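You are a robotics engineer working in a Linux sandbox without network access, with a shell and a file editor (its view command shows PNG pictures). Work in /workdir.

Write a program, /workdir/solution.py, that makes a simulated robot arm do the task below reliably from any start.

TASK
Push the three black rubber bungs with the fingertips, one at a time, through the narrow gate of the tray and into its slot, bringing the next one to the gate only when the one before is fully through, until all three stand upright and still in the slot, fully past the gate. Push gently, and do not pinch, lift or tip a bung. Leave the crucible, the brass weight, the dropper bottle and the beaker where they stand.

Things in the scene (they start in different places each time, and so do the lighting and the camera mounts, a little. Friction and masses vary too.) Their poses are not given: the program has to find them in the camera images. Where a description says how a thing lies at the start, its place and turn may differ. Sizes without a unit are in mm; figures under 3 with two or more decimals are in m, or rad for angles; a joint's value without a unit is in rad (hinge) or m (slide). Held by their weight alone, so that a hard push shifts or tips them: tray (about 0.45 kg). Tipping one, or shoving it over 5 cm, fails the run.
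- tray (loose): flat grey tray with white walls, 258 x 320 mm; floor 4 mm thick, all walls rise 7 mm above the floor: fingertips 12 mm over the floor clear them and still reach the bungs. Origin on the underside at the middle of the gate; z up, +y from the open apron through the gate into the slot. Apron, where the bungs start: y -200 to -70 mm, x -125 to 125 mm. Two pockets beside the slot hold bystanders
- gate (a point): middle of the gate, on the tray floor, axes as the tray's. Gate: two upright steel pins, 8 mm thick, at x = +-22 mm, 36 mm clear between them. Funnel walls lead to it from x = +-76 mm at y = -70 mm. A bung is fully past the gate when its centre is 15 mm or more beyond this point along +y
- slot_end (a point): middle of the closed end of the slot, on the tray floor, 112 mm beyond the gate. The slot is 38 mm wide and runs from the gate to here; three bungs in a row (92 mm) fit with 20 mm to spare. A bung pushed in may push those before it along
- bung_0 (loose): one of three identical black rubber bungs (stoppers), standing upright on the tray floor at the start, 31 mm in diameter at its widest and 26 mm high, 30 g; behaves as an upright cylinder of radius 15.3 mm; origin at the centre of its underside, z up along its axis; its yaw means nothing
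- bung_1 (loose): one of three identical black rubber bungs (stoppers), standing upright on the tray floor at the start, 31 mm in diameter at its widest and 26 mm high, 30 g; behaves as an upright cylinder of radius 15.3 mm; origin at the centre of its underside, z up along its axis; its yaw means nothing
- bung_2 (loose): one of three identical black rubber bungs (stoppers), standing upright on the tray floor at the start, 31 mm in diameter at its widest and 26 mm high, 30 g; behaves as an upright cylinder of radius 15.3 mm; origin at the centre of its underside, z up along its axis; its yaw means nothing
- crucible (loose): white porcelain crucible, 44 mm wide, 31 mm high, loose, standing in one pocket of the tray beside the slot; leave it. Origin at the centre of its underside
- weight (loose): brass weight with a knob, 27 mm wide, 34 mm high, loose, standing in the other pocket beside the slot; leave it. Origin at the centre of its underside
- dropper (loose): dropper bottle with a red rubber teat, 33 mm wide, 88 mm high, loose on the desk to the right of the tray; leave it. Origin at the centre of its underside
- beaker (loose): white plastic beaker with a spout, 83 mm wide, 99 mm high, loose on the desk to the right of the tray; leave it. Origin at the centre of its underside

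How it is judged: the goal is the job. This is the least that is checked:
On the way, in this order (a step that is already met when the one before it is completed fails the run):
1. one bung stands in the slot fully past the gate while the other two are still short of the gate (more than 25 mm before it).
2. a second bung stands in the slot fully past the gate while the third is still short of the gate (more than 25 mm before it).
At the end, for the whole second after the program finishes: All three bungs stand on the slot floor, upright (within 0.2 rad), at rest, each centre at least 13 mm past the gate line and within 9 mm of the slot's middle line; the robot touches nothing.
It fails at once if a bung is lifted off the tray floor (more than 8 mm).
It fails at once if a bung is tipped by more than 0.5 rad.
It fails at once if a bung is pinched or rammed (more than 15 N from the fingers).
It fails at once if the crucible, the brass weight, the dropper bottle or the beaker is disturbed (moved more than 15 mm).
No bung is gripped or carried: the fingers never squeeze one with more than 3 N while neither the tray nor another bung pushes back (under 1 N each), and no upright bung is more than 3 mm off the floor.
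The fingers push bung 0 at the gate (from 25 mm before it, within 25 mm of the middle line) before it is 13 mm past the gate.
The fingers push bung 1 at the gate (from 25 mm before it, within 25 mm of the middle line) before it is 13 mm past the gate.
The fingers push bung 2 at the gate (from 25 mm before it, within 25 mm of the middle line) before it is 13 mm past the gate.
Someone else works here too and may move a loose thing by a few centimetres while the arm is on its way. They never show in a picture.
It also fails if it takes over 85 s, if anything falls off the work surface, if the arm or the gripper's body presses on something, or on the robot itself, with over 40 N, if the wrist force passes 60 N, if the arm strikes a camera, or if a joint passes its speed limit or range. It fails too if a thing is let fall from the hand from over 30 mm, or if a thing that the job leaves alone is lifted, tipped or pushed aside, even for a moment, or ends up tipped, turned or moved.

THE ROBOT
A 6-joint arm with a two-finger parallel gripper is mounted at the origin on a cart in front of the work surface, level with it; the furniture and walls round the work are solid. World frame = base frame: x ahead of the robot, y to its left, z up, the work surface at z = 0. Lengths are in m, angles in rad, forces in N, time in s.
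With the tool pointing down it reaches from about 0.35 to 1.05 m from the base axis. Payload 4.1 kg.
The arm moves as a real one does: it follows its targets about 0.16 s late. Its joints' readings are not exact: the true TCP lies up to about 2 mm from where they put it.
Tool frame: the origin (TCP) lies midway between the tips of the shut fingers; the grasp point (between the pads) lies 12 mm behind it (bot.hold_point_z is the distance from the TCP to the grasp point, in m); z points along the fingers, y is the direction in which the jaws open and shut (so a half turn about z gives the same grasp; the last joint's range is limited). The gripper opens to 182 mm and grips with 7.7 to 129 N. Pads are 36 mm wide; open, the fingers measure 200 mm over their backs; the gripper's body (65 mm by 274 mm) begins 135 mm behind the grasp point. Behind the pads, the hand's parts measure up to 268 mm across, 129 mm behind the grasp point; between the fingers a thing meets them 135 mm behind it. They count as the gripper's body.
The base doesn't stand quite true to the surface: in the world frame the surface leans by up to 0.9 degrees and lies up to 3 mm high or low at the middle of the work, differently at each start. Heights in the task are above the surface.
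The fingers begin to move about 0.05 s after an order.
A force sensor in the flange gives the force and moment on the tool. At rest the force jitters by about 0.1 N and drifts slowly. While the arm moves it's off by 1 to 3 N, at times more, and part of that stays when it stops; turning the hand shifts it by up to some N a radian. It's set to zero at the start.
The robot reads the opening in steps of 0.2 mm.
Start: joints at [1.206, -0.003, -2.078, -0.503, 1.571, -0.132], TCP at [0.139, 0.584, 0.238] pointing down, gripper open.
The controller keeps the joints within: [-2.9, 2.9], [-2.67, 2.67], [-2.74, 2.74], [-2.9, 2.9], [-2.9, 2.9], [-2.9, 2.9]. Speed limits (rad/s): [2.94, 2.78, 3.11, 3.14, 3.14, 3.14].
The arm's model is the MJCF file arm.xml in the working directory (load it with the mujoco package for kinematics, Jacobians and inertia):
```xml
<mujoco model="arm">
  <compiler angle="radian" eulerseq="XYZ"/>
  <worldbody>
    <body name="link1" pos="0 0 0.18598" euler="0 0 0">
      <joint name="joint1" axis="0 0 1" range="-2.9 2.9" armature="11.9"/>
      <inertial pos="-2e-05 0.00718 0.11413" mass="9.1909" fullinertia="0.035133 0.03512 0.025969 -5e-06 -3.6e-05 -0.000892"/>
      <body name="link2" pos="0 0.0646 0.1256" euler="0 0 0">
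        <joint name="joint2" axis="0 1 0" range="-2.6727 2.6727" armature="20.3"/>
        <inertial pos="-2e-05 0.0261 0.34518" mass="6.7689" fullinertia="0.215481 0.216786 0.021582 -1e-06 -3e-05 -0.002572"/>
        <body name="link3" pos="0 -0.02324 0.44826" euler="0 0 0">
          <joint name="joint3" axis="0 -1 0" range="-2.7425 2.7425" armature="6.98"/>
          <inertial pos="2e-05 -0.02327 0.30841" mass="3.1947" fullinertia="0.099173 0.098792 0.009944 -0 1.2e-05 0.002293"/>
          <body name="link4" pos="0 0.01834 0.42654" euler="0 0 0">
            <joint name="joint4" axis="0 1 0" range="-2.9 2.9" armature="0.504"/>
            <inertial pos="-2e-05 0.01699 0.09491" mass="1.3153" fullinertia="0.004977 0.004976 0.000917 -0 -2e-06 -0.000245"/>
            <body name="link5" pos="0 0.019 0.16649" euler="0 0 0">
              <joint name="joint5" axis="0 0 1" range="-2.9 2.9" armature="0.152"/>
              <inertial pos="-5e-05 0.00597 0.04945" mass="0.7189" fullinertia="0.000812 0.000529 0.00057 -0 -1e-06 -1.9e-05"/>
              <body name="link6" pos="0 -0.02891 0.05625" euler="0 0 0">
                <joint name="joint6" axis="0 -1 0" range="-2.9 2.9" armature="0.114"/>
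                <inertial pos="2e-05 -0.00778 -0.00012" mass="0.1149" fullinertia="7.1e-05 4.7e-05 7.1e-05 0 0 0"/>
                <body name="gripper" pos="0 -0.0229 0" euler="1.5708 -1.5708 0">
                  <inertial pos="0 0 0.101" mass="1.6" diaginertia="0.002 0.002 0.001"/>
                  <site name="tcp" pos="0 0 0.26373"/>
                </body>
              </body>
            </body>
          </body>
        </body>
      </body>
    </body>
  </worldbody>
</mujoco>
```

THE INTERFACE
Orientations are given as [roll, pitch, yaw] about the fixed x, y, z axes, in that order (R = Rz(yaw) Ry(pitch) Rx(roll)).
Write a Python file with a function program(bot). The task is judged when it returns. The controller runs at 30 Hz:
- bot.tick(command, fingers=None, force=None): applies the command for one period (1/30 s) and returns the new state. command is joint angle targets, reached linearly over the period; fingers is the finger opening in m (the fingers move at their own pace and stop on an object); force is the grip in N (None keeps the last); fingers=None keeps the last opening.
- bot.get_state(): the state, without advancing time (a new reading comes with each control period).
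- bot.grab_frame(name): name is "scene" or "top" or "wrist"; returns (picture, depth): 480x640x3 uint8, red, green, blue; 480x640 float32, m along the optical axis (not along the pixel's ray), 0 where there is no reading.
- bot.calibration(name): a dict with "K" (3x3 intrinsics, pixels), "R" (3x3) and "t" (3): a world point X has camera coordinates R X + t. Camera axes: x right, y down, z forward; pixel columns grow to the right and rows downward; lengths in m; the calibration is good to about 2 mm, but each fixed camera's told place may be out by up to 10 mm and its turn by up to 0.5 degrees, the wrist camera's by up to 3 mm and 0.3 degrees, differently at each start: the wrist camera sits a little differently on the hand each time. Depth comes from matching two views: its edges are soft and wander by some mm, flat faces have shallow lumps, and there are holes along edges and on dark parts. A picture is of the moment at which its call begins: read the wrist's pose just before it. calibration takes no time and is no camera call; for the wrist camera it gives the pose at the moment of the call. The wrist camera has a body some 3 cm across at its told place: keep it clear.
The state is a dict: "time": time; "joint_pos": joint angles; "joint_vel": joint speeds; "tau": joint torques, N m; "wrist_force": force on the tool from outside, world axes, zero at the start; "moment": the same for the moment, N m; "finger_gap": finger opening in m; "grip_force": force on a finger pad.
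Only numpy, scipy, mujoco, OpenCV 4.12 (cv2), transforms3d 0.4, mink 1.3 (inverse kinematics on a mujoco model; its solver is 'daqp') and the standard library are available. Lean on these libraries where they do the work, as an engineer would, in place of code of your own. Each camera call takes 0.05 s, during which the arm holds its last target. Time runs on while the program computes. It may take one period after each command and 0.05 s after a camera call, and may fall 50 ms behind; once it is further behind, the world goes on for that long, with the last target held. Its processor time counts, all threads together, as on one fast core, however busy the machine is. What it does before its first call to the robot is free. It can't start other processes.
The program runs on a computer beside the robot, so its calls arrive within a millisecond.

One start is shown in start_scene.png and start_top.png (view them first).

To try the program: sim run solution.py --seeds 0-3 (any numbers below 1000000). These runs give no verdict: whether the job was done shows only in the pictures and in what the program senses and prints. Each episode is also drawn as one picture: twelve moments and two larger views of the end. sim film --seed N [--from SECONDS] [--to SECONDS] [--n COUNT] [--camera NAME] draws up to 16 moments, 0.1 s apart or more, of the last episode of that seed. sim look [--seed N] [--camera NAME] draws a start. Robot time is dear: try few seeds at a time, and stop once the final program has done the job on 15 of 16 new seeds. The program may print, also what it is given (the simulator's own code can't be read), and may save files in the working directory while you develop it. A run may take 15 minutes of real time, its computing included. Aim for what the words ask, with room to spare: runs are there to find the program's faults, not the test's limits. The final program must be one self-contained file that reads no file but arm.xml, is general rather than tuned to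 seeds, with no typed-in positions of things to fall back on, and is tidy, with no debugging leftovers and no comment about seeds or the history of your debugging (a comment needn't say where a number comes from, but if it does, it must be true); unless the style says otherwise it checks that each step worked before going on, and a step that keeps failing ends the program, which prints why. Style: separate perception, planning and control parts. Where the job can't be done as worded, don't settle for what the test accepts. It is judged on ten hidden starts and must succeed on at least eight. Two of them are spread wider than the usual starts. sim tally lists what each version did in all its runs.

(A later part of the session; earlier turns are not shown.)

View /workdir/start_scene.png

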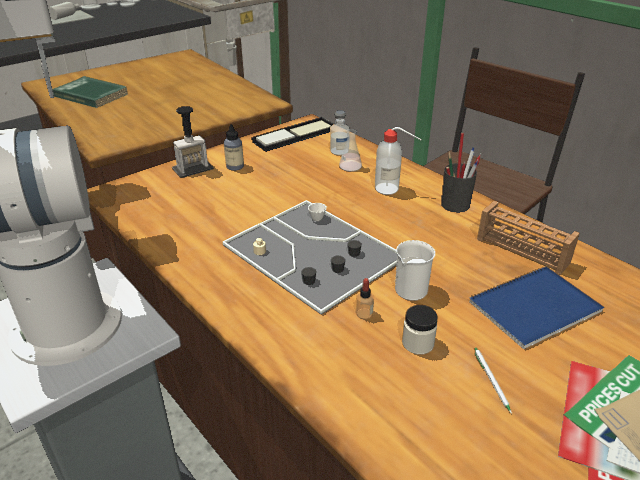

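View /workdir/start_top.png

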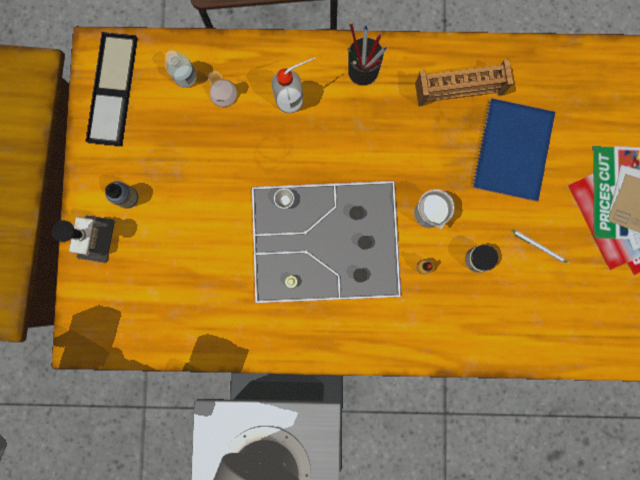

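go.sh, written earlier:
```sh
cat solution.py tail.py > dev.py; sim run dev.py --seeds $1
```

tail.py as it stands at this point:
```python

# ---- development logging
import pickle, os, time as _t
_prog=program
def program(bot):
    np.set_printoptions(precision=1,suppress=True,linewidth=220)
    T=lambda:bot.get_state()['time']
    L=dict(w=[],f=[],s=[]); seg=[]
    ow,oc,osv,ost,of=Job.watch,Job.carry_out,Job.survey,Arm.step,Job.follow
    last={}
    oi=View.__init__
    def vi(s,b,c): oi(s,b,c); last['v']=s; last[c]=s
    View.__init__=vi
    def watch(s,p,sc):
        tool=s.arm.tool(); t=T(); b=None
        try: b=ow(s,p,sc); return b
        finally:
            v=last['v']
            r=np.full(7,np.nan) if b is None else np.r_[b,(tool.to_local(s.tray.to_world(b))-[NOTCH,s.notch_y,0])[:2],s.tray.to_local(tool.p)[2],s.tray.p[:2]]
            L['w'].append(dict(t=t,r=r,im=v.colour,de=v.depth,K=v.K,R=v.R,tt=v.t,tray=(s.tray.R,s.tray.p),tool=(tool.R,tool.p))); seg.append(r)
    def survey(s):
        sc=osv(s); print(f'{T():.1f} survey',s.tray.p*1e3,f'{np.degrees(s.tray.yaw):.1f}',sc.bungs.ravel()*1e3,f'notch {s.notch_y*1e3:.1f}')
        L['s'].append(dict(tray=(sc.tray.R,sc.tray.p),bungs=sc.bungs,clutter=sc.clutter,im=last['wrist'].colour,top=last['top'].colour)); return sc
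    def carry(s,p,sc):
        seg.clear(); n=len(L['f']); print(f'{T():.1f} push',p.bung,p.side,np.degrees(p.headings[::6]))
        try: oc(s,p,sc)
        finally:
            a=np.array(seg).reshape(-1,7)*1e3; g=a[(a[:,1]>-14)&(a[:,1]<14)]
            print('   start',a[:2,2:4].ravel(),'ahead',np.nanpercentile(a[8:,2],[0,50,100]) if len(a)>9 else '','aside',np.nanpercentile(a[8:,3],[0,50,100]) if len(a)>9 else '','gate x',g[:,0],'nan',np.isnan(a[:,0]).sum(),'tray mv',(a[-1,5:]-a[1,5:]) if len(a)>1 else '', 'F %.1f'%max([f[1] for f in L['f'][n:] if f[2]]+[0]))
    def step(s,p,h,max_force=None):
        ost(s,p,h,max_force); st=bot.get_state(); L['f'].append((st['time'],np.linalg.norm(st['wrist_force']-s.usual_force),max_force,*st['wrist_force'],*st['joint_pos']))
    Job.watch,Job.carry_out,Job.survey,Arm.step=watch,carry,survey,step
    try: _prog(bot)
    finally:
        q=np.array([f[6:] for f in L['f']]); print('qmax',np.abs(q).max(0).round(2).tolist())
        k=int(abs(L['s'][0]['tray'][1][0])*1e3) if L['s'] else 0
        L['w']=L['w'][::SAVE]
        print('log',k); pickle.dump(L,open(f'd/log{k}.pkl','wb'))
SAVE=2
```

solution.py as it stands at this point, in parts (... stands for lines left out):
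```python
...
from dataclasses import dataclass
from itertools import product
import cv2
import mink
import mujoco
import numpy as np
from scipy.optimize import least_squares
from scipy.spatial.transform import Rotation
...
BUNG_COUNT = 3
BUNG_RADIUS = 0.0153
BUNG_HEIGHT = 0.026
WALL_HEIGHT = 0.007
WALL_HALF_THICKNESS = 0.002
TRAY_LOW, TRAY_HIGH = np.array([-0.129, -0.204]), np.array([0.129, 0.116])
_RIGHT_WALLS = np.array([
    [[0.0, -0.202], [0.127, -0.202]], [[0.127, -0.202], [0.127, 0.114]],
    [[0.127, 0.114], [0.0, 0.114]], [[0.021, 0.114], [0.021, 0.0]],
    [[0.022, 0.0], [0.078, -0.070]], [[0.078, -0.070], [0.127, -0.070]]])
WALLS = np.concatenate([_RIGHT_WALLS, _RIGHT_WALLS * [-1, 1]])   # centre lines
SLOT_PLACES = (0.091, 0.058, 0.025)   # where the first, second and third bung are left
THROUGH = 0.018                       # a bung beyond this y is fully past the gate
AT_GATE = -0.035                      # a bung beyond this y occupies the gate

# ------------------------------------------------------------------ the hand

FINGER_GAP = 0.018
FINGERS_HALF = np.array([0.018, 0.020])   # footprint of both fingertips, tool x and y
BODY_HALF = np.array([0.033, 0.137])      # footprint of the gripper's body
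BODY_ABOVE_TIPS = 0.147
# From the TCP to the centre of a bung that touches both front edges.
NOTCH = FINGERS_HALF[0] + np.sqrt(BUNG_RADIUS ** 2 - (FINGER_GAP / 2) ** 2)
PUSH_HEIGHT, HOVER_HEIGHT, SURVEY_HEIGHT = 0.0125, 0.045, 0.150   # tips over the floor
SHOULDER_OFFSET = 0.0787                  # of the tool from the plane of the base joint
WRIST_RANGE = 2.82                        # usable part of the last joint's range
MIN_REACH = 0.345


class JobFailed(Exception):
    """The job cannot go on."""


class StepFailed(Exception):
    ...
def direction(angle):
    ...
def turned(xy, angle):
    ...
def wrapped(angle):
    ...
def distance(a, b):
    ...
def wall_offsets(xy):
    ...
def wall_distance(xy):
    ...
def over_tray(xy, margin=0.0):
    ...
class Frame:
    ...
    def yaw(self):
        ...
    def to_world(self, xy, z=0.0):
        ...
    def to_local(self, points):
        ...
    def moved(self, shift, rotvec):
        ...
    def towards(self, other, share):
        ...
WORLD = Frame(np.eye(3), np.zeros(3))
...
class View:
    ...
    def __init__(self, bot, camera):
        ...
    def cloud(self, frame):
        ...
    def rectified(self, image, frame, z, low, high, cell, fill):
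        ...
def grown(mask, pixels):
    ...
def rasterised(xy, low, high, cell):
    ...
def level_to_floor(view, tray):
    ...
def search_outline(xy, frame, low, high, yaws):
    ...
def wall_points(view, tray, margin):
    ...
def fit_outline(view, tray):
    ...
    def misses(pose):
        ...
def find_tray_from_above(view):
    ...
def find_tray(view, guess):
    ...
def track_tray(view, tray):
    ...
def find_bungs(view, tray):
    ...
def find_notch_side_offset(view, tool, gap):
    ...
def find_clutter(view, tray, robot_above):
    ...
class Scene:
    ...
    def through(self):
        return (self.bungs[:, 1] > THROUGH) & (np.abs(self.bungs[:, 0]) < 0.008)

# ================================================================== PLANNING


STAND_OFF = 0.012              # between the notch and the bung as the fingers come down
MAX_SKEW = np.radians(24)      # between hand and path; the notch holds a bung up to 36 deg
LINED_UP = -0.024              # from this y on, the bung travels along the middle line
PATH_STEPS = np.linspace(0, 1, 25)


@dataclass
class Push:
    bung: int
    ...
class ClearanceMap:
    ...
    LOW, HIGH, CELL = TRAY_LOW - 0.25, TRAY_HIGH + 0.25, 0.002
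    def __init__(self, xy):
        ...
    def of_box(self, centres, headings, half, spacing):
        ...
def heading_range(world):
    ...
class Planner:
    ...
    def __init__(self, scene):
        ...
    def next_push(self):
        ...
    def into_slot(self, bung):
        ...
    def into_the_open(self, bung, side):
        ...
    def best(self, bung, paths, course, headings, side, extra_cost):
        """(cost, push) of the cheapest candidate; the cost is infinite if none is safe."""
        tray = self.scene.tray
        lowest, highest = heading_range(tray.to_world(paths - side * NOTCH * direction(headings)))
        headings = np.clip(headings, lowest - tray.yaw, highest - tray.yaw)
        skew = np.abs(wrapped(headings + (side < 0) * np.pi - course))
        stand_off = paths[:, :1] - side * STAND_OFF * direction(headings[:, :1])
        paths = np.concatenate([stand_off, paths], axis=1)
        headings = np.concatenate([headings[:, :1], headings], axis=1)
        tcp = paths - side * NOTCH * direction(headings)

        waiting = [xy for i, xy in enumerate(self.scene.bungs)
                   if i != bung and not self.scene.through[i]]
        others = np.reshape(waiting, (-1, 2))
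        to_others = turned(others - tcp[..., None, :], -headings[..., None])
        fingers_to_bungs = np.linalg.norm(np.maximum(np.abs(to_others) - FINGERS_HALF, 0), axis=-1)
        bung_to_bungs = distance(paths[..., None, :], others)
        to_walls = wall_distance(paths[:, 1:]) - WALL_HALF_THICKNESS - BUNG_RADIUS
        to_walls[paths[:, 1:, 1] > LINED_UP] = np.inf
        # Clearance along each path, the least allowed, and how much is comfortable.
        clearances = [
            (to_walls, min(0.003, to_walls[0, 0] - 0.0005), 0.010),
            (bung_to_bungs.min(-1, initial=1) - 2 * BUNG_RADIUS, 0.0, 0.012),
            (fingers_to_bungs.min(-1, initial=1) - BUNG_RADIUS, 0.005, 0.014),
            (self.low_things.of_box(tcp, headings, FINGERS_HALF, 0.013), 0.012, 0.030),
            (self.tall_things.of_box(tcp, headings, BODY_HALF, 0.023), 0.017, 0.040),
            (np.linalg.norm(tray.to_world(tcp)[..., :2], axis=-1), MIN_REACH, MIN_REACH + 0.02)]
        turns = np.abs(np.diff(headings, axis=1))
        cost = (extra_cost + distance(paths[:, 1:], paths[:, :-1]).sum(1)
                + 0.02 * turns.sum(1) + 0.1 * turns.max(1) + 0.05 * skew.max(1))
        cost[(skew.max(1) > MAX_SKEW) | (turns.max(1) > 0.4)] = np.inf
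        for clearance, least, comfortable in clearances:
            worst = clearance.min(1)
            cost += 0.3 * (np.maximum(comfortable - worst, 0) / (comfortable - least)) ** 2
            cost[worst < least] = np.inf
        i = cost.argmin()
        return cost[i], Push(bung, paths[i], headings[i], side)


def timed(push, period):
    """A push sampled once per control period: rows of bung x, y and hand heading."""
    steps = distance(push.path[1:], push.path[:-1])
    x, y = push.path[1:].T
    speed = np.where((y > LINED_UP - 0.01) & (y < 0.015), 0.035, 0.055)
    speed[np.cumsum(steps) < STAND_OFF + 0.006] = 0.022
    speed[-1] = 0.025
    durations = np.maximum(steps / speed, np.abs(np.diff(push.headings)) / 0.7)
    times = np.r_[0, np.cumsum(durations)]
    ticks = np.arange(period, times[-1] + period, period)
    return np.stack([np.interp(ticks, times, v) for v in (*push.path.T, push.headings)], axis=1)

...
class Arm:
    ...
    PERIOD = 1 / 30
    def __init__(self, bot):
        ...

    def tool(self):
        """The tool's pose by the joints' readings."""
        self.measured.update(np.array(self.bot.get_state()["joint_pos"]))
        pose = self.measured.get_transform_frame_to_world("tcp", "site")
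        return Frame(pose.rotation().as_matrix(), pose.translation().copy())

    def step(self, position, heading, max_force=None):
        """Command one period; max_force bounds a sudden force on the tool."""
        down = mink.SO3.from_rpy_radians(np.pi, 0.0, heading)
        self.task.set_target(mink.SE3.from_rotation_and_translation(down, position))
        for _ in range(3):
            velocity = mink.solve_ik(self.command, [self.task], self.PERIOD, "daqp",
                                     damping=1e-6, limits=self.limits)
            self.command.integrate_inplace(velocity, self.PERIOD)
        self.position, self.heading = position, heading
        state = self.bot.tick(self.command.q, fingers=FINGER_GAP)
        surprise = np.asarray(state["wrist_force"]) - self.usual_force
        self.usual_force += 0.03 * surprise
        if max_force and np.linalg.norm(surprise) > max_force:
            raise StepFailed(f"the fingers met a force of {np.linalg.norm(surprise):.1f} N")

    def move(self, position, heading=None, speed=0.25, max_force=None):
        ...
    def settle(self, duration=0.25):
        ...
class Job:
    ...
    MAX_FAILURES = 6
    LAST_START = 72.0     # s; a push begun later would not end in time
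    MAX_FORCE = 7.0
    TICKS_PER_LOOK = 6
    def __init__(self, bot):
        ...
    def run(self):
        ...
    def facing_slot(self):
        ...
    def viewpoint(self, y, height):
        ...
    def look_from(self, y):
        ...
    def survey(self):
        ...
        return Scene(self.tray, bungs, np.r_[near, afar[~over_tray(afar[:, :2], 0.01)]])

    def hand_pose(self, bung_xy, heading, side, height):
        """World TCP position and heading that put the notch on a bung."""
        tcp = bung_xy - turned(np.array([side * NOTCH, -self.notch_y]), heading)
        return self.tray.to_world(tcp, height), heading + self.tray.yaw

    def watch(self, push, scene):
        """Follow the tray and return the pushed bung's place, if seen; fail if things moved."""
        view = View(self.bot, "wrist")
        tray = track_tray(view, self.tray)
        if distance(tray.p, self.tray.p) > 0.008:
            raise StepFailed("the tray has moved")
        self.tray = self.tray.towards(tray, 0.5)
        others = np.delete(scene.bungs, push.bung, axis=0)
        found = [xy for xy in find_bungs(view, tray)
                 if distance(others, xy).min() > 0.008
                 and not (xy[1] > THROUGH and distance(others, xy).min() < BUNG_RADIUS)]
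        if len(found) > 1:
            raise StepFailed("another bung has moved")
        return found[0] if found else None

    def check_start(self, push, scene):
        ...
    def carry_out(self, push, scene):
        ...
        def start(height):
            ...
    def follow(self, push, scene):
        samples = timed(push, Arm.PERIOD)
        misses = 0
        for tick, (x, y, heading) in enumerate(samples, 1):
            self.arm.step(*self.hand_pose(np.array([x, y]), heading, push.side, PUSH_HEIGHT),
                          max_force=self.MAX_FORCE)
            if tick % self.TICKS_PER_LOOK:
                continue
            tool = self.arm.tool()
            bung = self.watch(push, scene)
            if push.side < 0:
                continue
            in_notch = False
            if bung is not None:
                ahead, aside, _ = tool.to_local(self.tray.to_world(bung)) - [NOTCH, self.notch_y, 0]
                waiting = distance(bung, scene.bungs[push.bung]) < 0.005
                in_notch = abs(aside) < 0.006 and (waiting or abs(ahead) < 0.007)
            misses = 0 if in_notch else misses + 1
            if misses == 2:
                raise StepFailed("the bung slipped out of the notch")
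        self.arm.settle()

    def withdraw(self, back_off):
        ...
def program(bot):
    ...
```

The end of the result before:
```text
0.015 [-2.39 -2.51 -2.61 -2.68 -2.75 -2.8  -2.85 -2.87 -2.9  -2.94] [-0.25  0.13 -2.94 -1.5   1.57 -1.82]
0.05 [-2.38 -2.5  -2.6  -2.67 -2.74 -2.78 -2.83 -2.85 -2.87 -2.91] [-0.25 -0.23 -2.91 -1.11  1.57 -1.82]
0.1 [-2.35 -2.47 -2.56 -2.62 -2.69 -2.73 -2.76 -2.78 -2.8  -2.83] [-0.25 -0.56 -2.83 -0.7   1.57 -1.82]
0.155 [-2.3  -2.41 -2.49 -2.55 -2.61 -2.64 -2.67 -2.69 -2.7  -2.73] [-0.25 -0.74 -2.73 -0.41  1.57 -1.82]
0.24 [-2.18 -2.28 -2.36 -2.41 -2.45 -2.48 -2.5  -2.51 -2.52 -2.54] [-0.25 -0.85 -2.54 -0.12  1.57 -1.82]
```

```bash
cd /workdir; python3 - <<'E'
s=open('solution.py').read()
def rep(a,b):
    global s
    assert s.count(a)==1,a
    s=s.replace(a,b)
rep("""# From the TCP to the centre of a bung that touches both front edges.
NOTCH = FINGERS_HALF[0] + np.sqrt(""","""FINGER_EDGE = 0.0155                      # tool x of the fingers' front edges at the tips
# From the TCP to the centre of a bung that touches both front edges.
NOTCH = FINGER_EDGE + np.sqrt(""")
rep("MIN_REACH = 0.345\n","""UPRIGHT_REACH = 0.420                     # nearer the base, the elbow's range makes the hand lean
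MIN_REACH = 0.360
TOOL_LENGTH = 0.287                       # from the wrist's axis to the TCP
""")
rep("MIN_REACH, MIN_REACH + 0.02)]","MIN_REACH, UPRIGHT_REACH)]")
rep("""        down = mink.SO3.from_rpy_radians(np.pi, 0.0, heading)
        self.task.set_target(mink.SE3.from_rotation_and_translation(down, position))
""","""        self.task.set_target(self.target(position, heading))
""")
rep("""    def step(self, position""",'''    @staticmethod
    def target(position, heading):
        """The tool pointing down, its top leaning outwards as far as the elbow needs."""
        reach = np.linalg.norm(position[:2])
        lean = max(UPRIGHT_REACH - reach, 0.0) / TOOL_LENGTH
        axis = np.array([-position[1], position[0], 0.0]) / reach
        rotation = mink.SO3.exp(lean * axis) @ mink.SO3.from_rpy_radians(np.pi, 0.0, heading)
        lowest_corner_dip = np.array([0.0, 0.0, FINGER_EDGE * lean])
        return mink.SE3.from_rotation_and_translation(rotation, position + lowest_corner_dip)

    def step(self, position''')
rep("""                ahead, aside, _ = tool.to_local(self.tray.to_world(bung)) - [NOTCH, self.notch_y, 0]
""","""                touched = tool.to_local(self.tray.to_world(bung, (PUSH_HEIGHT + BUNG_HEIGHT) / 2))
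                ahead, aside = touched[:2] - [NOTCH, self.notch_y]
""")
rep("LINED_UP = -0.024 ","LINED_UP = -0.028 ")
rep("np.abs(np.diff(push.headings)) / 0.7","np.abs(np.diff(push.headings)) / 0.5")
rep("""    x, y = push.path[1:].T
""","""    y = push.path[1:, 1]
""")
open('solution.py','w').write(s)
s=open('tail.py').read()
rep("r=np.full(7,np.nan) if b is None else np.r_[b,(tool.to_local(s.tray.to_world(b))-[NOTCH,s.notch_y,0])[:2],s.tray.to_local(tool.p)[2],s.tray.p[:2]]",
"r=np.full(8,np.nan) if b is None else np.r_[b,(tool.to_local(s.tray.to_world(b,.019))-[NOTCH,s.notch_y,0])[:2],s.tray.to_local(tool.p)[2],s.tray.p[:2],tilt(v,s.tray,b)]")
rep("    def watch(","""    def tilt(v,tray,b):
        P=v.cloud(tray)[150:280,270:370].reshape(-1,3); P=P[distance(P[:,:2],b)<.010]
        if len(P)<100: return np.nan
        c=np.linalg.lstsq(np.c_[P[:,:2]-b,np.ones(len(P))],P[:,2],rcond=None)[0]; return np.hypot(*c[:2])
    def watch(""")
rep("im=v.colour,de=v.depth,","im=v.colour[120:340,200:440].copy(),")
rep("reshape(-1,7)","reshape(-1,8)")
rep("(a[-1,5:]-a[1,5:])","(a[-1,5:7]-a[1,5:7])")
rep("'nan',","'tilt',np.nanpercentile(a[:,7],[50,100]).round() if len(a)>3 else '','nan',")
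rep("clutter=sc.clutter,","clutter=np.float32(sc.clutter),")
rep("SAVE=2","SAVE=1")
rep("print('qmax'","print('minr');print('qmax'".replace("print('minr');",""))
open('tail.py','w').write(s)
E
python3 - <<'E'
import solution as S, numpy as np
class B:
    def get_state(s): return dict(joint_pos=[1.206, -0.003, -2.078, -0.503, 1.571, -0.132],wrist_force=np.zeros(3))
    def tick(s,q,fingers): s.q=q; return s.get_state()
b=B();a=S.Arm(b);a.move(np.array([.5,0,.15]),1.57)
for r in (.44,.42,.40,.38,.36):
    for h in (0,1.57,2.5):
        a.move(np.array([r,0,.008]),h);print(r,h,b.q.round(3),np.abs(a.command.get_transform_frame_to_world('tcp','site').translation()-a.position).round(4))
E
sh go.sh 15;sh go.sh 20; sh go.sh 11
```

```text
0.44 0 [-0.18   0.285 -2.658 -1.373  1.571 -0.18 ] [0. 0. 0.]
0.44 1.57 [-0.18   0.285 -2.658 -1.373  1.571 -1.75 ] [0. 0. 0.]
0.44 2.5 [-0.18   0.285 -2.658 -1.373  1.571 -2.68 ] [0. 0. 0.]
0.42 0 [-0.188  0.267 -2.706 -1.402  1.571 -0.188] [0. 0. 0.]
0.42 1.57 [-0.188  0.267 -2.706 -1.402  1.571 -1.758] [0. 0. 0.]
0.42 2.5 [-0.188  0.267 -2.706 -1.402  1.571 -2.688] [0. 0. 0.]
0.4 0 [-0.188  0.19  -2.696 -1.247  1.558 -0.187] [0.     0.     0.0011]
0.4 1.57 [-0.188  0.19  -2.696 -1.247  1.558 -1.757] [0.     0.     0.0011]
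0.4 2.5 [-0.188  0.19  -2.696 -1.247  1.558 -2.687] [0.     0.     0.0011]
0.38 0 [-0.187  0.127 -2.683 -1.101  1.545 -0.185] [0.     0.     0.0022]
0.38 1.57 [-0.187  0.127 -2.683 -1.101  1.545 -1.755] [0.     0.     0.0022]
0.38 2.5 [-0.187  0.127 -2.683 -1.101  1.545 -2.685] [0.     0.     0.0022]
0.36 0 [-0.186  0.077 -2.666 -0.967  1.532 -0.182] [0.     0.     0.0032]
0.36 1.57 [-0.186  0.077 -2.666 -0.967  1.532 -1.752] [0.     0.     0.0032]
0.36 2.5 [-0.186  0.077 -2.666 -0.967  1.532 -2.682] [0.     0.     0.0032]
seed 15: ran (47.58 s, 1.46 s of it while the program computed)
  peaks (forces smoothed over 0.04 s; joint_speed as a share of its limit): {'wrist_N': 2.86, 'joint_speed': 0.43}
  printed:
    4.7 survey [523.2 104.2   6.3] -11.3 [ -80.  -122.3   21.9  -75.8   87.9 -146.7] notch -3.1
    4.9 push 1 1 [119.9 119.  115.2 104.4  90.9  90. ]
       start [13.5 -1.2 12.1  0.6] ahead [1.1 1.5 1.6] aside [-0.2 -0.   0.2] gate x [ 0.3  0.   0.1 -0.2] tilt [14. 82.] nan 0 tray mv [1. 2.] F 1.5
    18.3 survey [522.9 104.4   6.3] -11.2 [   0.    92.1  -80.  -122.5   88.  -146.8] notch -3.1
    18.5 push 2 1 [130.1 130.8 129.5 118.1  93.   90. ]
       start [11.  -0.2  9.9  0.6] ahead [1.1 1.5 1.9] aside [-0.2  0.   0.2] gate x [0.8 0.1 0.2 0.3] tilt [29. 69.] nan 0 tray mv [1.  1.7] F 1.5
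    33.2 survey [523.3 104.1   6.3] -11.4 [  -0.2   58.6   -0.1   92.2  -79.8 -122.5] notch -3.1
    33.3 push 2 1 [82.9 51.6 42.7 44.7 73.4 90. ]
       start [13.4  2.7 12.3  0.3] ahead [1.1 1.7 2.6] aside [-0.3  0.1  1.3] gate x [-0.1 -0.6  0.1  0. ] tilt [59. 90.] nan 0 tray mv [ 0.6 -0.3] F 2.0
    46.2 survey [523.9 103.9   7.5] -11.3 [ 0.2 92.2 -0.2 59.   0.3 25.7] notch -3.1
    Done: all three bungs stand in the slot.
    qmax [1.21, 0.45, 2.7, 1.34, 1.57, 2.35]
    log 523
seed 15 drawn, picture: /workdir/pics/film_4_15.png
1 run
seed 20: ran (61.93 s, 2.28 s of it while the program computed)
  peaks (forces smoothed over 0.04 s; joint_speed as a share of its limit): {'wrist_N': 2.84, 'joint_speed': 0.63}
  printed:
    5.0 survey [601.9   0.4   5.9] 0.8 [ -21.8  -91.6  -71.2 -132.1   79.8 -119.9] notch -0.3
    5.4 push 0 1 [87.9 83.3 78.7 79.6 88.9 90. ]
       start [12.5  0.8 12.6  0.6] ahead [0.8 1.1 1.4] aside [-0.1  0.2  0.4] gate x [ 1.   1.6 -0.1 -0.6] tilt [ 24. 111.] nan 0 tray mv [1.6 1. ] F 2.5
    18.3 survey [601.7   0.4   5.9] 0.8 [   0.4   91.6  -70.8 -131.9   79.9 -120.4] notch -0.3
    18.6 push 1 1 [50.  50.6 54.2 67.4 88.  90. ]
       start [12.1 -0.5 12.6 -0.8] ahead [0.8 1.1 1.5] aside [-0.1  0.1  0.4] gate x [ 1.6  1.9 -0.7] tilt [10. 53.] nan 0 tray mv [ 1.3 -0.5] F 3.1
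    32.8 survey [601.7   0.3   6. ] 0.9 [  -0.3   58.1    0.7   91.5   79.6 -119.8] notch -0.3
    33.0 push 2 1 [-178.1 -178.5 -178.9 -179.3 -179.8]
       start [10.9 -1.5 10.5 -1.3] ahead [1.2 1.3 1.3] aside [-0.   0.1  0.3] gate x [] tilt [17. 28.] nan 0 tray mv [0.6 0.4] F 1.5
    50.2 survey [601.5   0.2   6. ] 0.9 [  -0.5   58.     0.4   91.     9.  -119.9] notch -0.3
    50.4 push 2 1 [99.7 97.6 95.1 93.  90.6 90. ]
       start [12.5 -0.3 12.3  0.6] ahead [1.1 1.2 1.5] aside [-0.2 -0.1  0.2] gate x [-0.1  0.1 -0.2 -0.2] tilt [58. 71.] nan 0 tray mv [1.3 0.4] F 2.2
    60.6 survey [602.7   0.2   6.9] 0.9 [-0.7 58.2  0.2 91.7  0.3 24.9] notch -0.3
    Done: all three bungs stand in the slot.
    qmax [1.21, 0.6, 2.43, 1.2, 1.57, 2.83]
    log 601
seed 20 drawn, picture: /workdir/pics/film_5_20.png
1 run
seed 11: ran (45.38 s, 1.34 s of it while the program computed)
  peaks (forces smoothed over 0.04 s; joint_speed as a share of its limit): {'wrist_N': 2.81, 'joint_speed': 0.43}
  printed:
    5.0 survey [633.3  -3.5  -0.8] -11.7 [ -54.6 -142.2   75.6 -140.7   14.9  -86.6] notch 0.8
    5.4 push 2 1 [101.5 108.2 108.7 103.8  92.7  90. ]
       start [12.  -0.4 11.9  0.6] ahead [-1.4 -1.2 -0.9] aside [0.1 0.3 0.4] gate x [-1.2  0.3  1. ] tilt [21. 85.] nan 0 tray mv [0.7 0.7] F 2.1
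    18.1 survey [633.1  -3.3  -0.8] -11.7 [  -0.    90.1  -54.3 -142.3   75.8 -141.1] notch 0.8
    18.2 push 1 1 [60.  60.5 63.5 73.8 88.7 90. ]
       start [11.5 -0.3 11.5  0.1] ahead [-1.4 -1.2 -1. ] aside [0.  0.2 0.4] gate x [0.  0.4 0.2] tilt [10. 22.] nan 0 tray mv [ 2. -0.] F 1.5
    31.7 survey [633.3  -3.2  -0.7] -11.7 [   0.1   90.2   -0.1   57.1   75.4 -141. ] notch 0.8
    31.8 push 2 1 [139.5 133.6 119.7  98.7  88.8  90. ]
       start [11.7  1.3 11.   0.9] ahead [-1.3 -1.1 -0.8] aside [0.  0.4 0.6] gate x [0.8 0.7 0.6] tilt [12. 62.] nan 0 tray mv [-0.6 -0.9] F 1.7
    44.0 survey [634.1  -3.4  -0.2] -11.7 [ 0.1 57.2 -0.1 90.5 -0.2 22.9] notch 0.8
    Done: all three bungs stand in the slot.
    qmax [1.21, 0.61, 2.4, 1.21, 1.57, 2.6]
    log 633
seed 11 drawn, picture: /workdir/pics/film_6_11.png
1 run
```

```bash
cd /workdir; cat > lg.py <<'E'
import pickle,sys,numpy as np,cv2
np.set_printoptions(precision=1,suppress=True,linewidth=200)
L=pickle.load(open(f'd/log{sys.argv[1]}.pkl','rb'));I=[]
for w in L['w']:
    r=w['r']*1e3
    if -45<r[1]<30:
        print(round(w['t'],2),r,round(np.degrees(np.arctan2(w['tray'][0][1,0],w['tray'][0][0,0])),2),w['tool'][1]*1e3)
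        if abs(r[1])<13: I.append(cv2.resize(w['im'][60:160,50:170,::-1],None,fx=3,fy=3,interpolation=cv2.INTER_CUBIC))
I=(I+[I[0]*0]*12)[:12]
cv2.imwrite('m.png',np.vstack([np.hstack(I[i:i+4]) for i in (0,4,8)]))
E
python3 lg.py 601
```

View /workdir/m.png

View /workdir/pics/film_5_20.png

```text
10.07 [ -3.4 -44.5   0.8   0.3  12.8 603.    1.   48.6] 0.74 [594.8 -71.4  20.4]
10.32 [ -0.7 -35.1   1.2   0.2  12.5 603.1   0.9  24.7] 0.74 [598.1 -62.5  20. ]
10.57 [  0.2 -30.9   0.9   0.2  12.5 603.1   1.1  19. ] 0.77 [601.7 -58.3  20. ]
10.82 [  0.6 -25.3   1.4   0.3  12.5 603.2   1.1  22.3] 0.79 [604.1 -53.1  20. ]
11.07 [  0.8 -18.6   1.1   0.2  12.5 603.2   1.1  17.1] 0.82 [604.7 -46.1  20. ]
11.32 [  1.  -11.3   1.3  -0.   12.6 603.3   1.   23.8] 0.88 [605.2 -39.2  20. ]
11.57 [  1.6  -4.5   1.2  -0.   12.7 603.3   0.9  26.9] 0.85 [605.6 -32.3  20. ]
11.82 [ -0.1   3.1   1.1   0.2  11.4 603.5   0.8   4.5] 0.86 [603.7 -24.8  18.7]
12.07 [ -0.6  13.3   0.8   0.3  11.  603.5   0.8   5.3] 0.84 [603.  -14.2  18.1]
12.32 [ -0.1  24.5   1.1   0.2  12.1 603.6   0.9  43.5] 0.85 [603.5  -3.2  19.1]
25.19 [ -2.6 -43.1   1.5   0.2  12.4 602.9   1.   14.3] 0.7 [589.2 -68.9  19.8]
25.44 [ -1.6 -39.7   1.1   0.   12.4 603.1   1.    8.3] 0.77 [593.4 -66.1  19.9]
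25.69 [ -0.3 -36.    1.4   0.3  12.4 603.1   0.9  11.9] 0.74 [597.1 -63.5  19.9]
25.94 [  0.3 -33.    1.1   0.4  12.4 603.1   1.    7. ] 0.76 [600.5 -60.5  19.9]
26.19 [ -0.  -28.2   1.1  -0.1  12.4 603.2   1.    7.5] 0.84 [603.5 -55.8  19.9]
26.44 [  0.4 -21.2   1.2   0.1  12.5 603.2   1.1   2. ] 0.88 [604.4 -48.9  19.9]
26.69 [  0.7 -14.2   1.2   0.   12.5 603.3   0.9  16. ] 0.88 [604.9 -42.   19.9]
26.94 [  1.6  -7.3   1.3   0.3  12.6 603.3   0.9  10.1] 0.82 [605.3 -35.2  19.9]
27.19 [  1.9  -0.5   1.1   0.2  12.6 603.3   0.9  14.3] 0.88 [605.6 -28.3  19.9]
27.44 [ -0.7   7.4   0.8   0.   11.1 603.4   0.9   2.6] 0.87 [603.1 -20.2  18.3]
27.69 [ -0.7  18.8   1.2   0.   11.4 603.6   0.9   7.6] 0.86 [603.1  -9.1  18.5]
27.94 [ -0.2  29.3   0.9   0.1  12.2 603.6   1.1  33.3] 0.84 [603.5   1.9  19.2]
55.73 [  0.5 -44.1   1.3   0.   12.4 603.1   0.8  59.7] 0.85 [606.3 -72.   20.1]
55.98 [  0.2 -35.1   1.2   0.1  12.4 603.1   0.9  60.7] 0.89 [605.2 -62.8  20. ]
56.23 [ -0.1 -28.3   1.1  -0.1  12.4 603.1   1.   61.6] 0.87 [604.4 -55.9  20. ]
56.48 [ -0.2 -21.2   1.2  -0.2  12.5 603.2   1.1  64.6] 0.87 [604.1 -48.8  19.9]
56.73 [ -0.1 -13.8   1.3  -0.1  12.5 603.3   0.9  57.9] 0.86 [604.1 -41.8  19.8]
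56.98 [  0.1  -6.9   1.3   0.1  12.4 603.3   1.   51.4] 0.84 [604.  -34.8  19.8]
57.23 [ -0.2   0.4   1.5  -0.1  12.4 603.4   0.8  56. ] 0.85 [603.9 -27.9  19.7]
57.48 [ -0.2   6.9   1.1  -0.2  12.4 603.5   0.8  63.2] 0.85 [603.9 -20.9  19.6]
57.73 [ -0.4  14.6   1.3  -0.2  12.4 603.6   0.9  57.1] 0.9 [603.9 -13.3  19.6]
57.98 [ -0.1  22.3   1.2  -0.   12.4 603.6   1.   53. ] 0.85 [603.8  -5.5  19.5]
```

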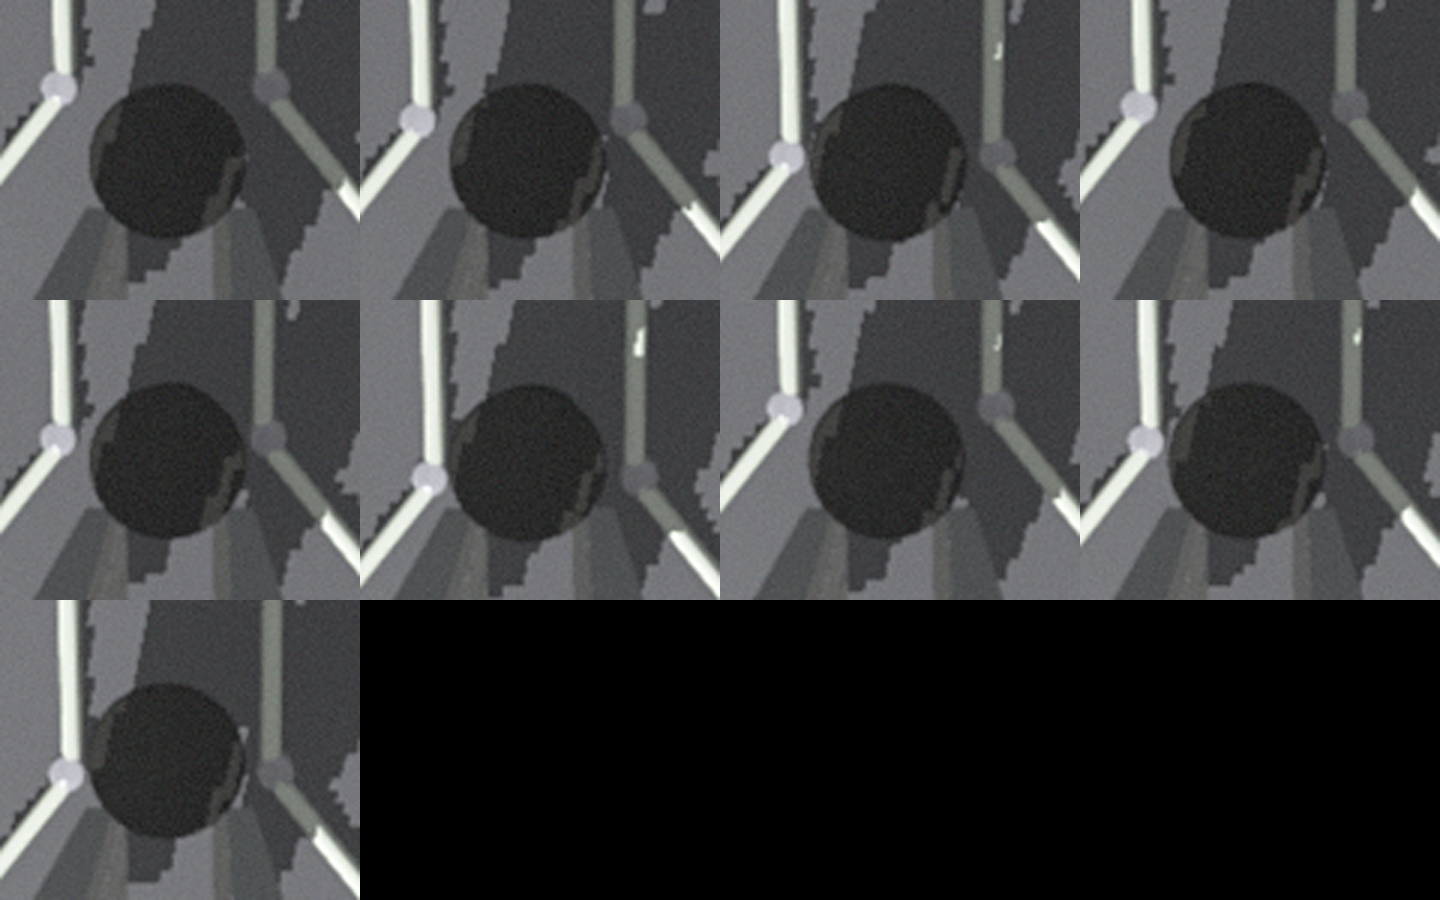

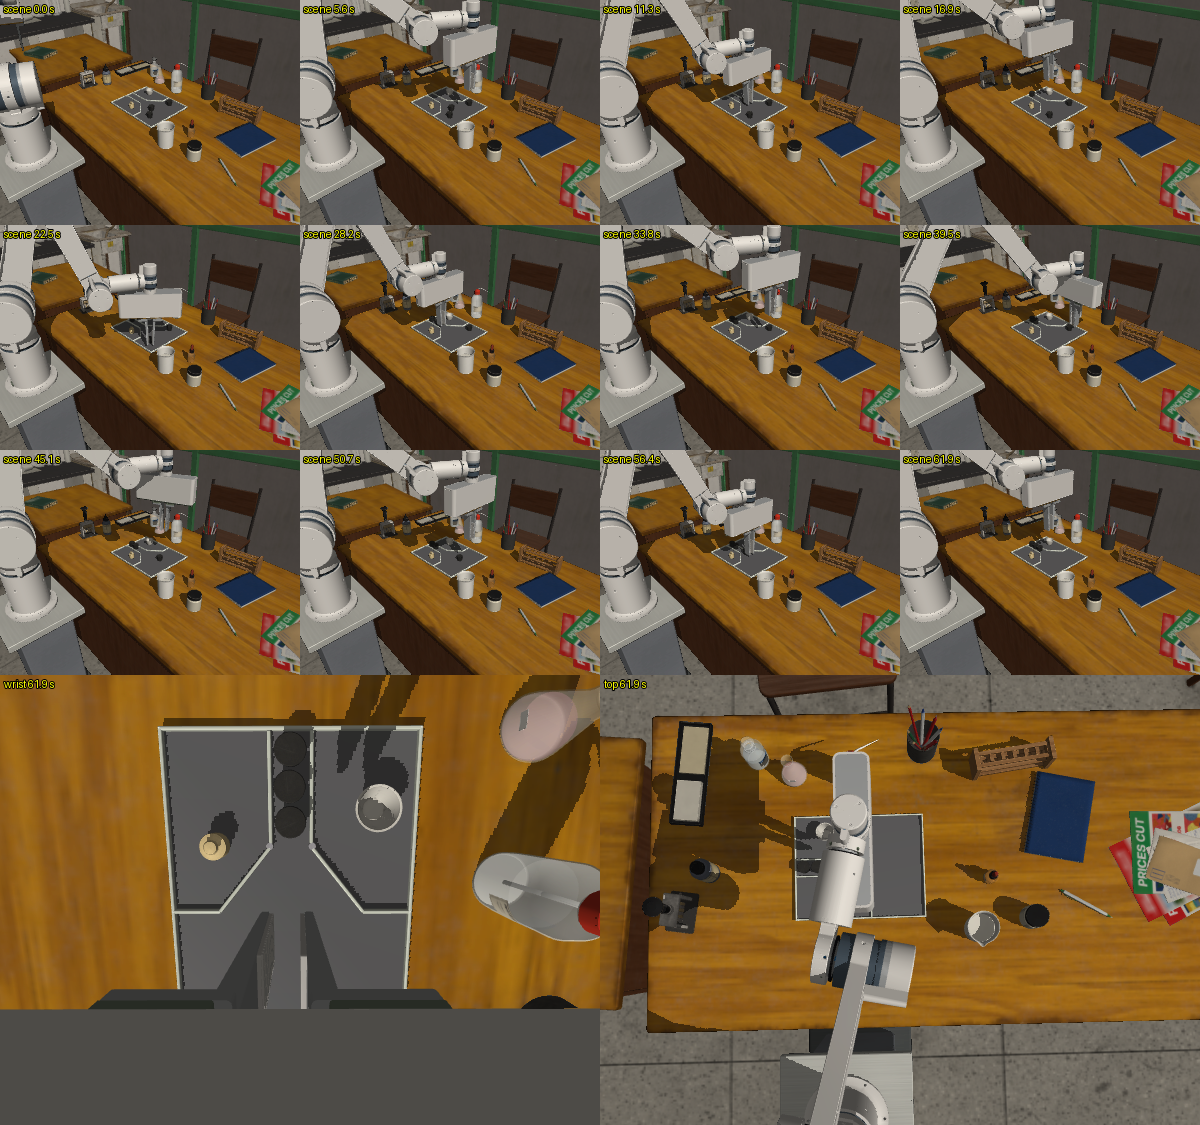

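```bash
cd /workdir; sed -i "s/\*st\['joint_pos'\]))/*st['joint_pos'],*s.command.q))/; s/f\[6:\] for/f[6:12] for/" tail.py; sh go.sh 2-3; python3 -c "import matplotlib; print(1)"
```

```text
seed 2: ran (48.38 s, 3.32 s of it while the program computed)
  peaks (forces smoothed over 0.04 s; joint_speed as a share of its limit): {'wrist_N': 2.85, 'joint_speed': 0.41}
  printed:
    6.5 survey [630.2  22.3   6.3] -10.3 [  72.1 -141.8   13.2 -140.9  -80.1 -156.1] notch 0.2
    7.0 push 1 1 [100.   99.7  97.8  94.3  90.5  90. ]
       start [13.  -1.  11.6  0.2] ahead [-0.8 -0.5 -0.1] aside [0.2 0.3 0.7] gate x [0.9 0.9 0.1] tilt [ 54. 125.] nan 0 tray mv [0.6 0.3] F 1.7
    20.6 survey [629.9  22.3   6.3] -10.2 [   0.1   88.9  -80.2 -155.6   72.1 -142. ] notch 0.2
    21.0 push 1 1 [50.1 51.9 57.7 72.5 89.  90. ]
       start [11.5 -2.1 12.1 -1.4] ahead [-0.8 -0.6 -0.3] aside [0.1 0.3 0.7] gate x [0.  0.3 0.3 0.5] tilt [ 9. 19.] nan 0 tray mv [ 1.5 -0.7] F 2.0
    35.5 survey [630.1  22.2   6.3] -10.2 [  -0.1   57.    -0.1   89.9   72.  -142. ] notch 0.2
    35.7 push 2 1 [111.9 114.  112.8 102.6  90.3  90. ]
       start [12.8  0.3 11.4  0.9] ahead [-0.8 -0.5 -0. ] aside [0.1 0.4 0.7] gate x [-1.4  1.6  0.5  0.6] tilt [21. 76.] nan 0 tray mv [ 0.1 -0.6] F 1.7
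    47.0 survey [630.7  22.1   6.8] -10.2 [-0.  56.6  0.5 23.6  0.2 89.5] notch 0.2
    Done: all three bungs stand in the slot.
    qmax [1.21, 0.57, 2.48, 1.24, 1.57, 2.13]
    log 630
seed 3: ran (48.33 s, 2.73 s of it while the program computed)
  peaks (forces smoothed over 0.04 s; joint_speed as a share of its limit): {'wrist_N': 2.83, 'joint_speed': 0.49}
  printed:
    6.4 survey [585.7 -37.    5.3] 2.4 [  80.  -149.4   10.6 -127.2  -67.9 -153.3] notch -0.1
    6.8 push 1 1 [100.   99.2  96.9  93.5  90.4  90. ]
       start [12.5  0.1 11.7  0.3] ahead [1.2 1.5 1.7] aside [-0.5 -0.3 -0.2] gate x [-0.2 -0.3 -0.2 -0.2] tilt [43. 58.] nan 0 tray mv [1.5 0.7] F 1.5
    20.3 survey [585.9 -37.1   5.2] 2.3 [  -0.4   91.5   79.9 -149.6  -68.7 -153.2] notch -0.1
    20.6 push 2 1 [59.8 58.5 58.  65.6 87.1 90. ]
       start [11.9  0.2 12.7 -0.1] ahead [1.2 1.5 1.7] aside [-0.7 -0.3 -0. ] gate x [ 0.  -1.  -0.1] tilt [30. 56.] nan 0 tray mv [ 0.9 -0.4] F 1.8
    34.8 survey [585.8 -37.1   5.3] 2.3 [  -0.3   91.6   -0.6   58.3   79.9 -149.3] notch -0.1
    34.9 push 2 1 [129.9 128.9 124.3 110.5  91.6  90. ]
       start [11.7  0.5 11.6  0.3] ahead [1.2 1.5 1.9] aside [-0.6 -0.3 -0. ] gate x [-0.1 -0.1 -0.2 -0. ] tilt [11. 22.] nan 0 tray mv [1.1 0.1] F 1.7
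    47.0 survey [587.  -37.3   5.9] 2.3 [-0.2 91.3  0.  26.1 -0.7 58.6] notch -0.1
    Done: all three bungs stand in the slot.
    qmax [1.21, 0.6, 2.39, 1.19, 1.57, 2.71]
    log 585
seed 2 drawn, picture: /workdir/pics/film_8_2.png
seed 3 drawn, picture: /workdir/pics/film_8_3.png
2 run
Traceback (most recent call last):
  File "<string>", line 1, in <module>
    import matplotlib; print(1)
    ^^^^^^^^^^^^^^^^^
ModuleNotFoundError: No module named 'matplotlib'
```

```bash
cd /workdir; cat > jl.py <<'E'
import pickle,sys,numpy as np,cv2
from scipy.optimize import least_squares
L=pickle.load(open(f'd/log{sys.argv[1]}.pkl','rb'))
f=np.array([[x if x is not None else 0 for x in r] for r in L['f']]);t=f[:,0];q=f[:,6:12];c=f[:,12:18]
tt=np.arange(0,t[-1],1/300); 
tc=np.c_[t-1/30,t].ravel(); cc=np.stack([np.r_[c[:1],c[:-1]],c],1).reshape(-1,6)
C=np.stack([np.interp(tt,tc+np.arange(len(tc))*1e-9,cc[:,j]) for j in range(6)],1)
from scipy.signal import lfilter
def mod(p,j):
    x=C[:,j]-C[0,j]
    for T in p[1:]:
        a=np.exp(-1/300/abs(T)); x=lfilter([1-a],[1,-a],x)
    return np.interp(t-p[0],tt,x)+C[0,j]
img=np.full((1200,1900,3),255,np.uint8)
for j in range(6):
    r=least_squares(lambda p:mod(p,j)-q[:,j],[.05,.05,.04],loss='soft_l1',f_scale=.001);e=q[:,j]-mod(r.x,j);print(j,r.x,e.std()*1e3)
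    y0=100+200*j;cv2.line(img,(0,y0),(1900,y0),(200,200,200))
    cv2.polylines(img,[np.int32(np.c_[t*40,y0-e*25000])],0,(0,0,255))
    cv2.polylines(img,[np.int32(np.c_[t*40,y0-np.clip(np.gradient(mod(r.x,j),t)*600,-90,90)])],0,(255,0,0))
cv2.imwrite('m.png',img)
E
python3 jl.py 630
```

View /workdir/m.png

```text
0 [0.09477335 0.03400782 0.03400268] 2.2940552378852006
1 [0.12663328 0.0151068  0.02278528] 2.0667490827692925
2 [0.11163275 0.00571898 0.06832382] 2.81605761497825
3 [0.05433493 0.07917996 0.02616329] 2.0600170643389033
4 [0.05 0.05 0.04] 0.01919440940198463
5 [0.05707231 0.07792126 0.02270689] 1.0651762137427174
```

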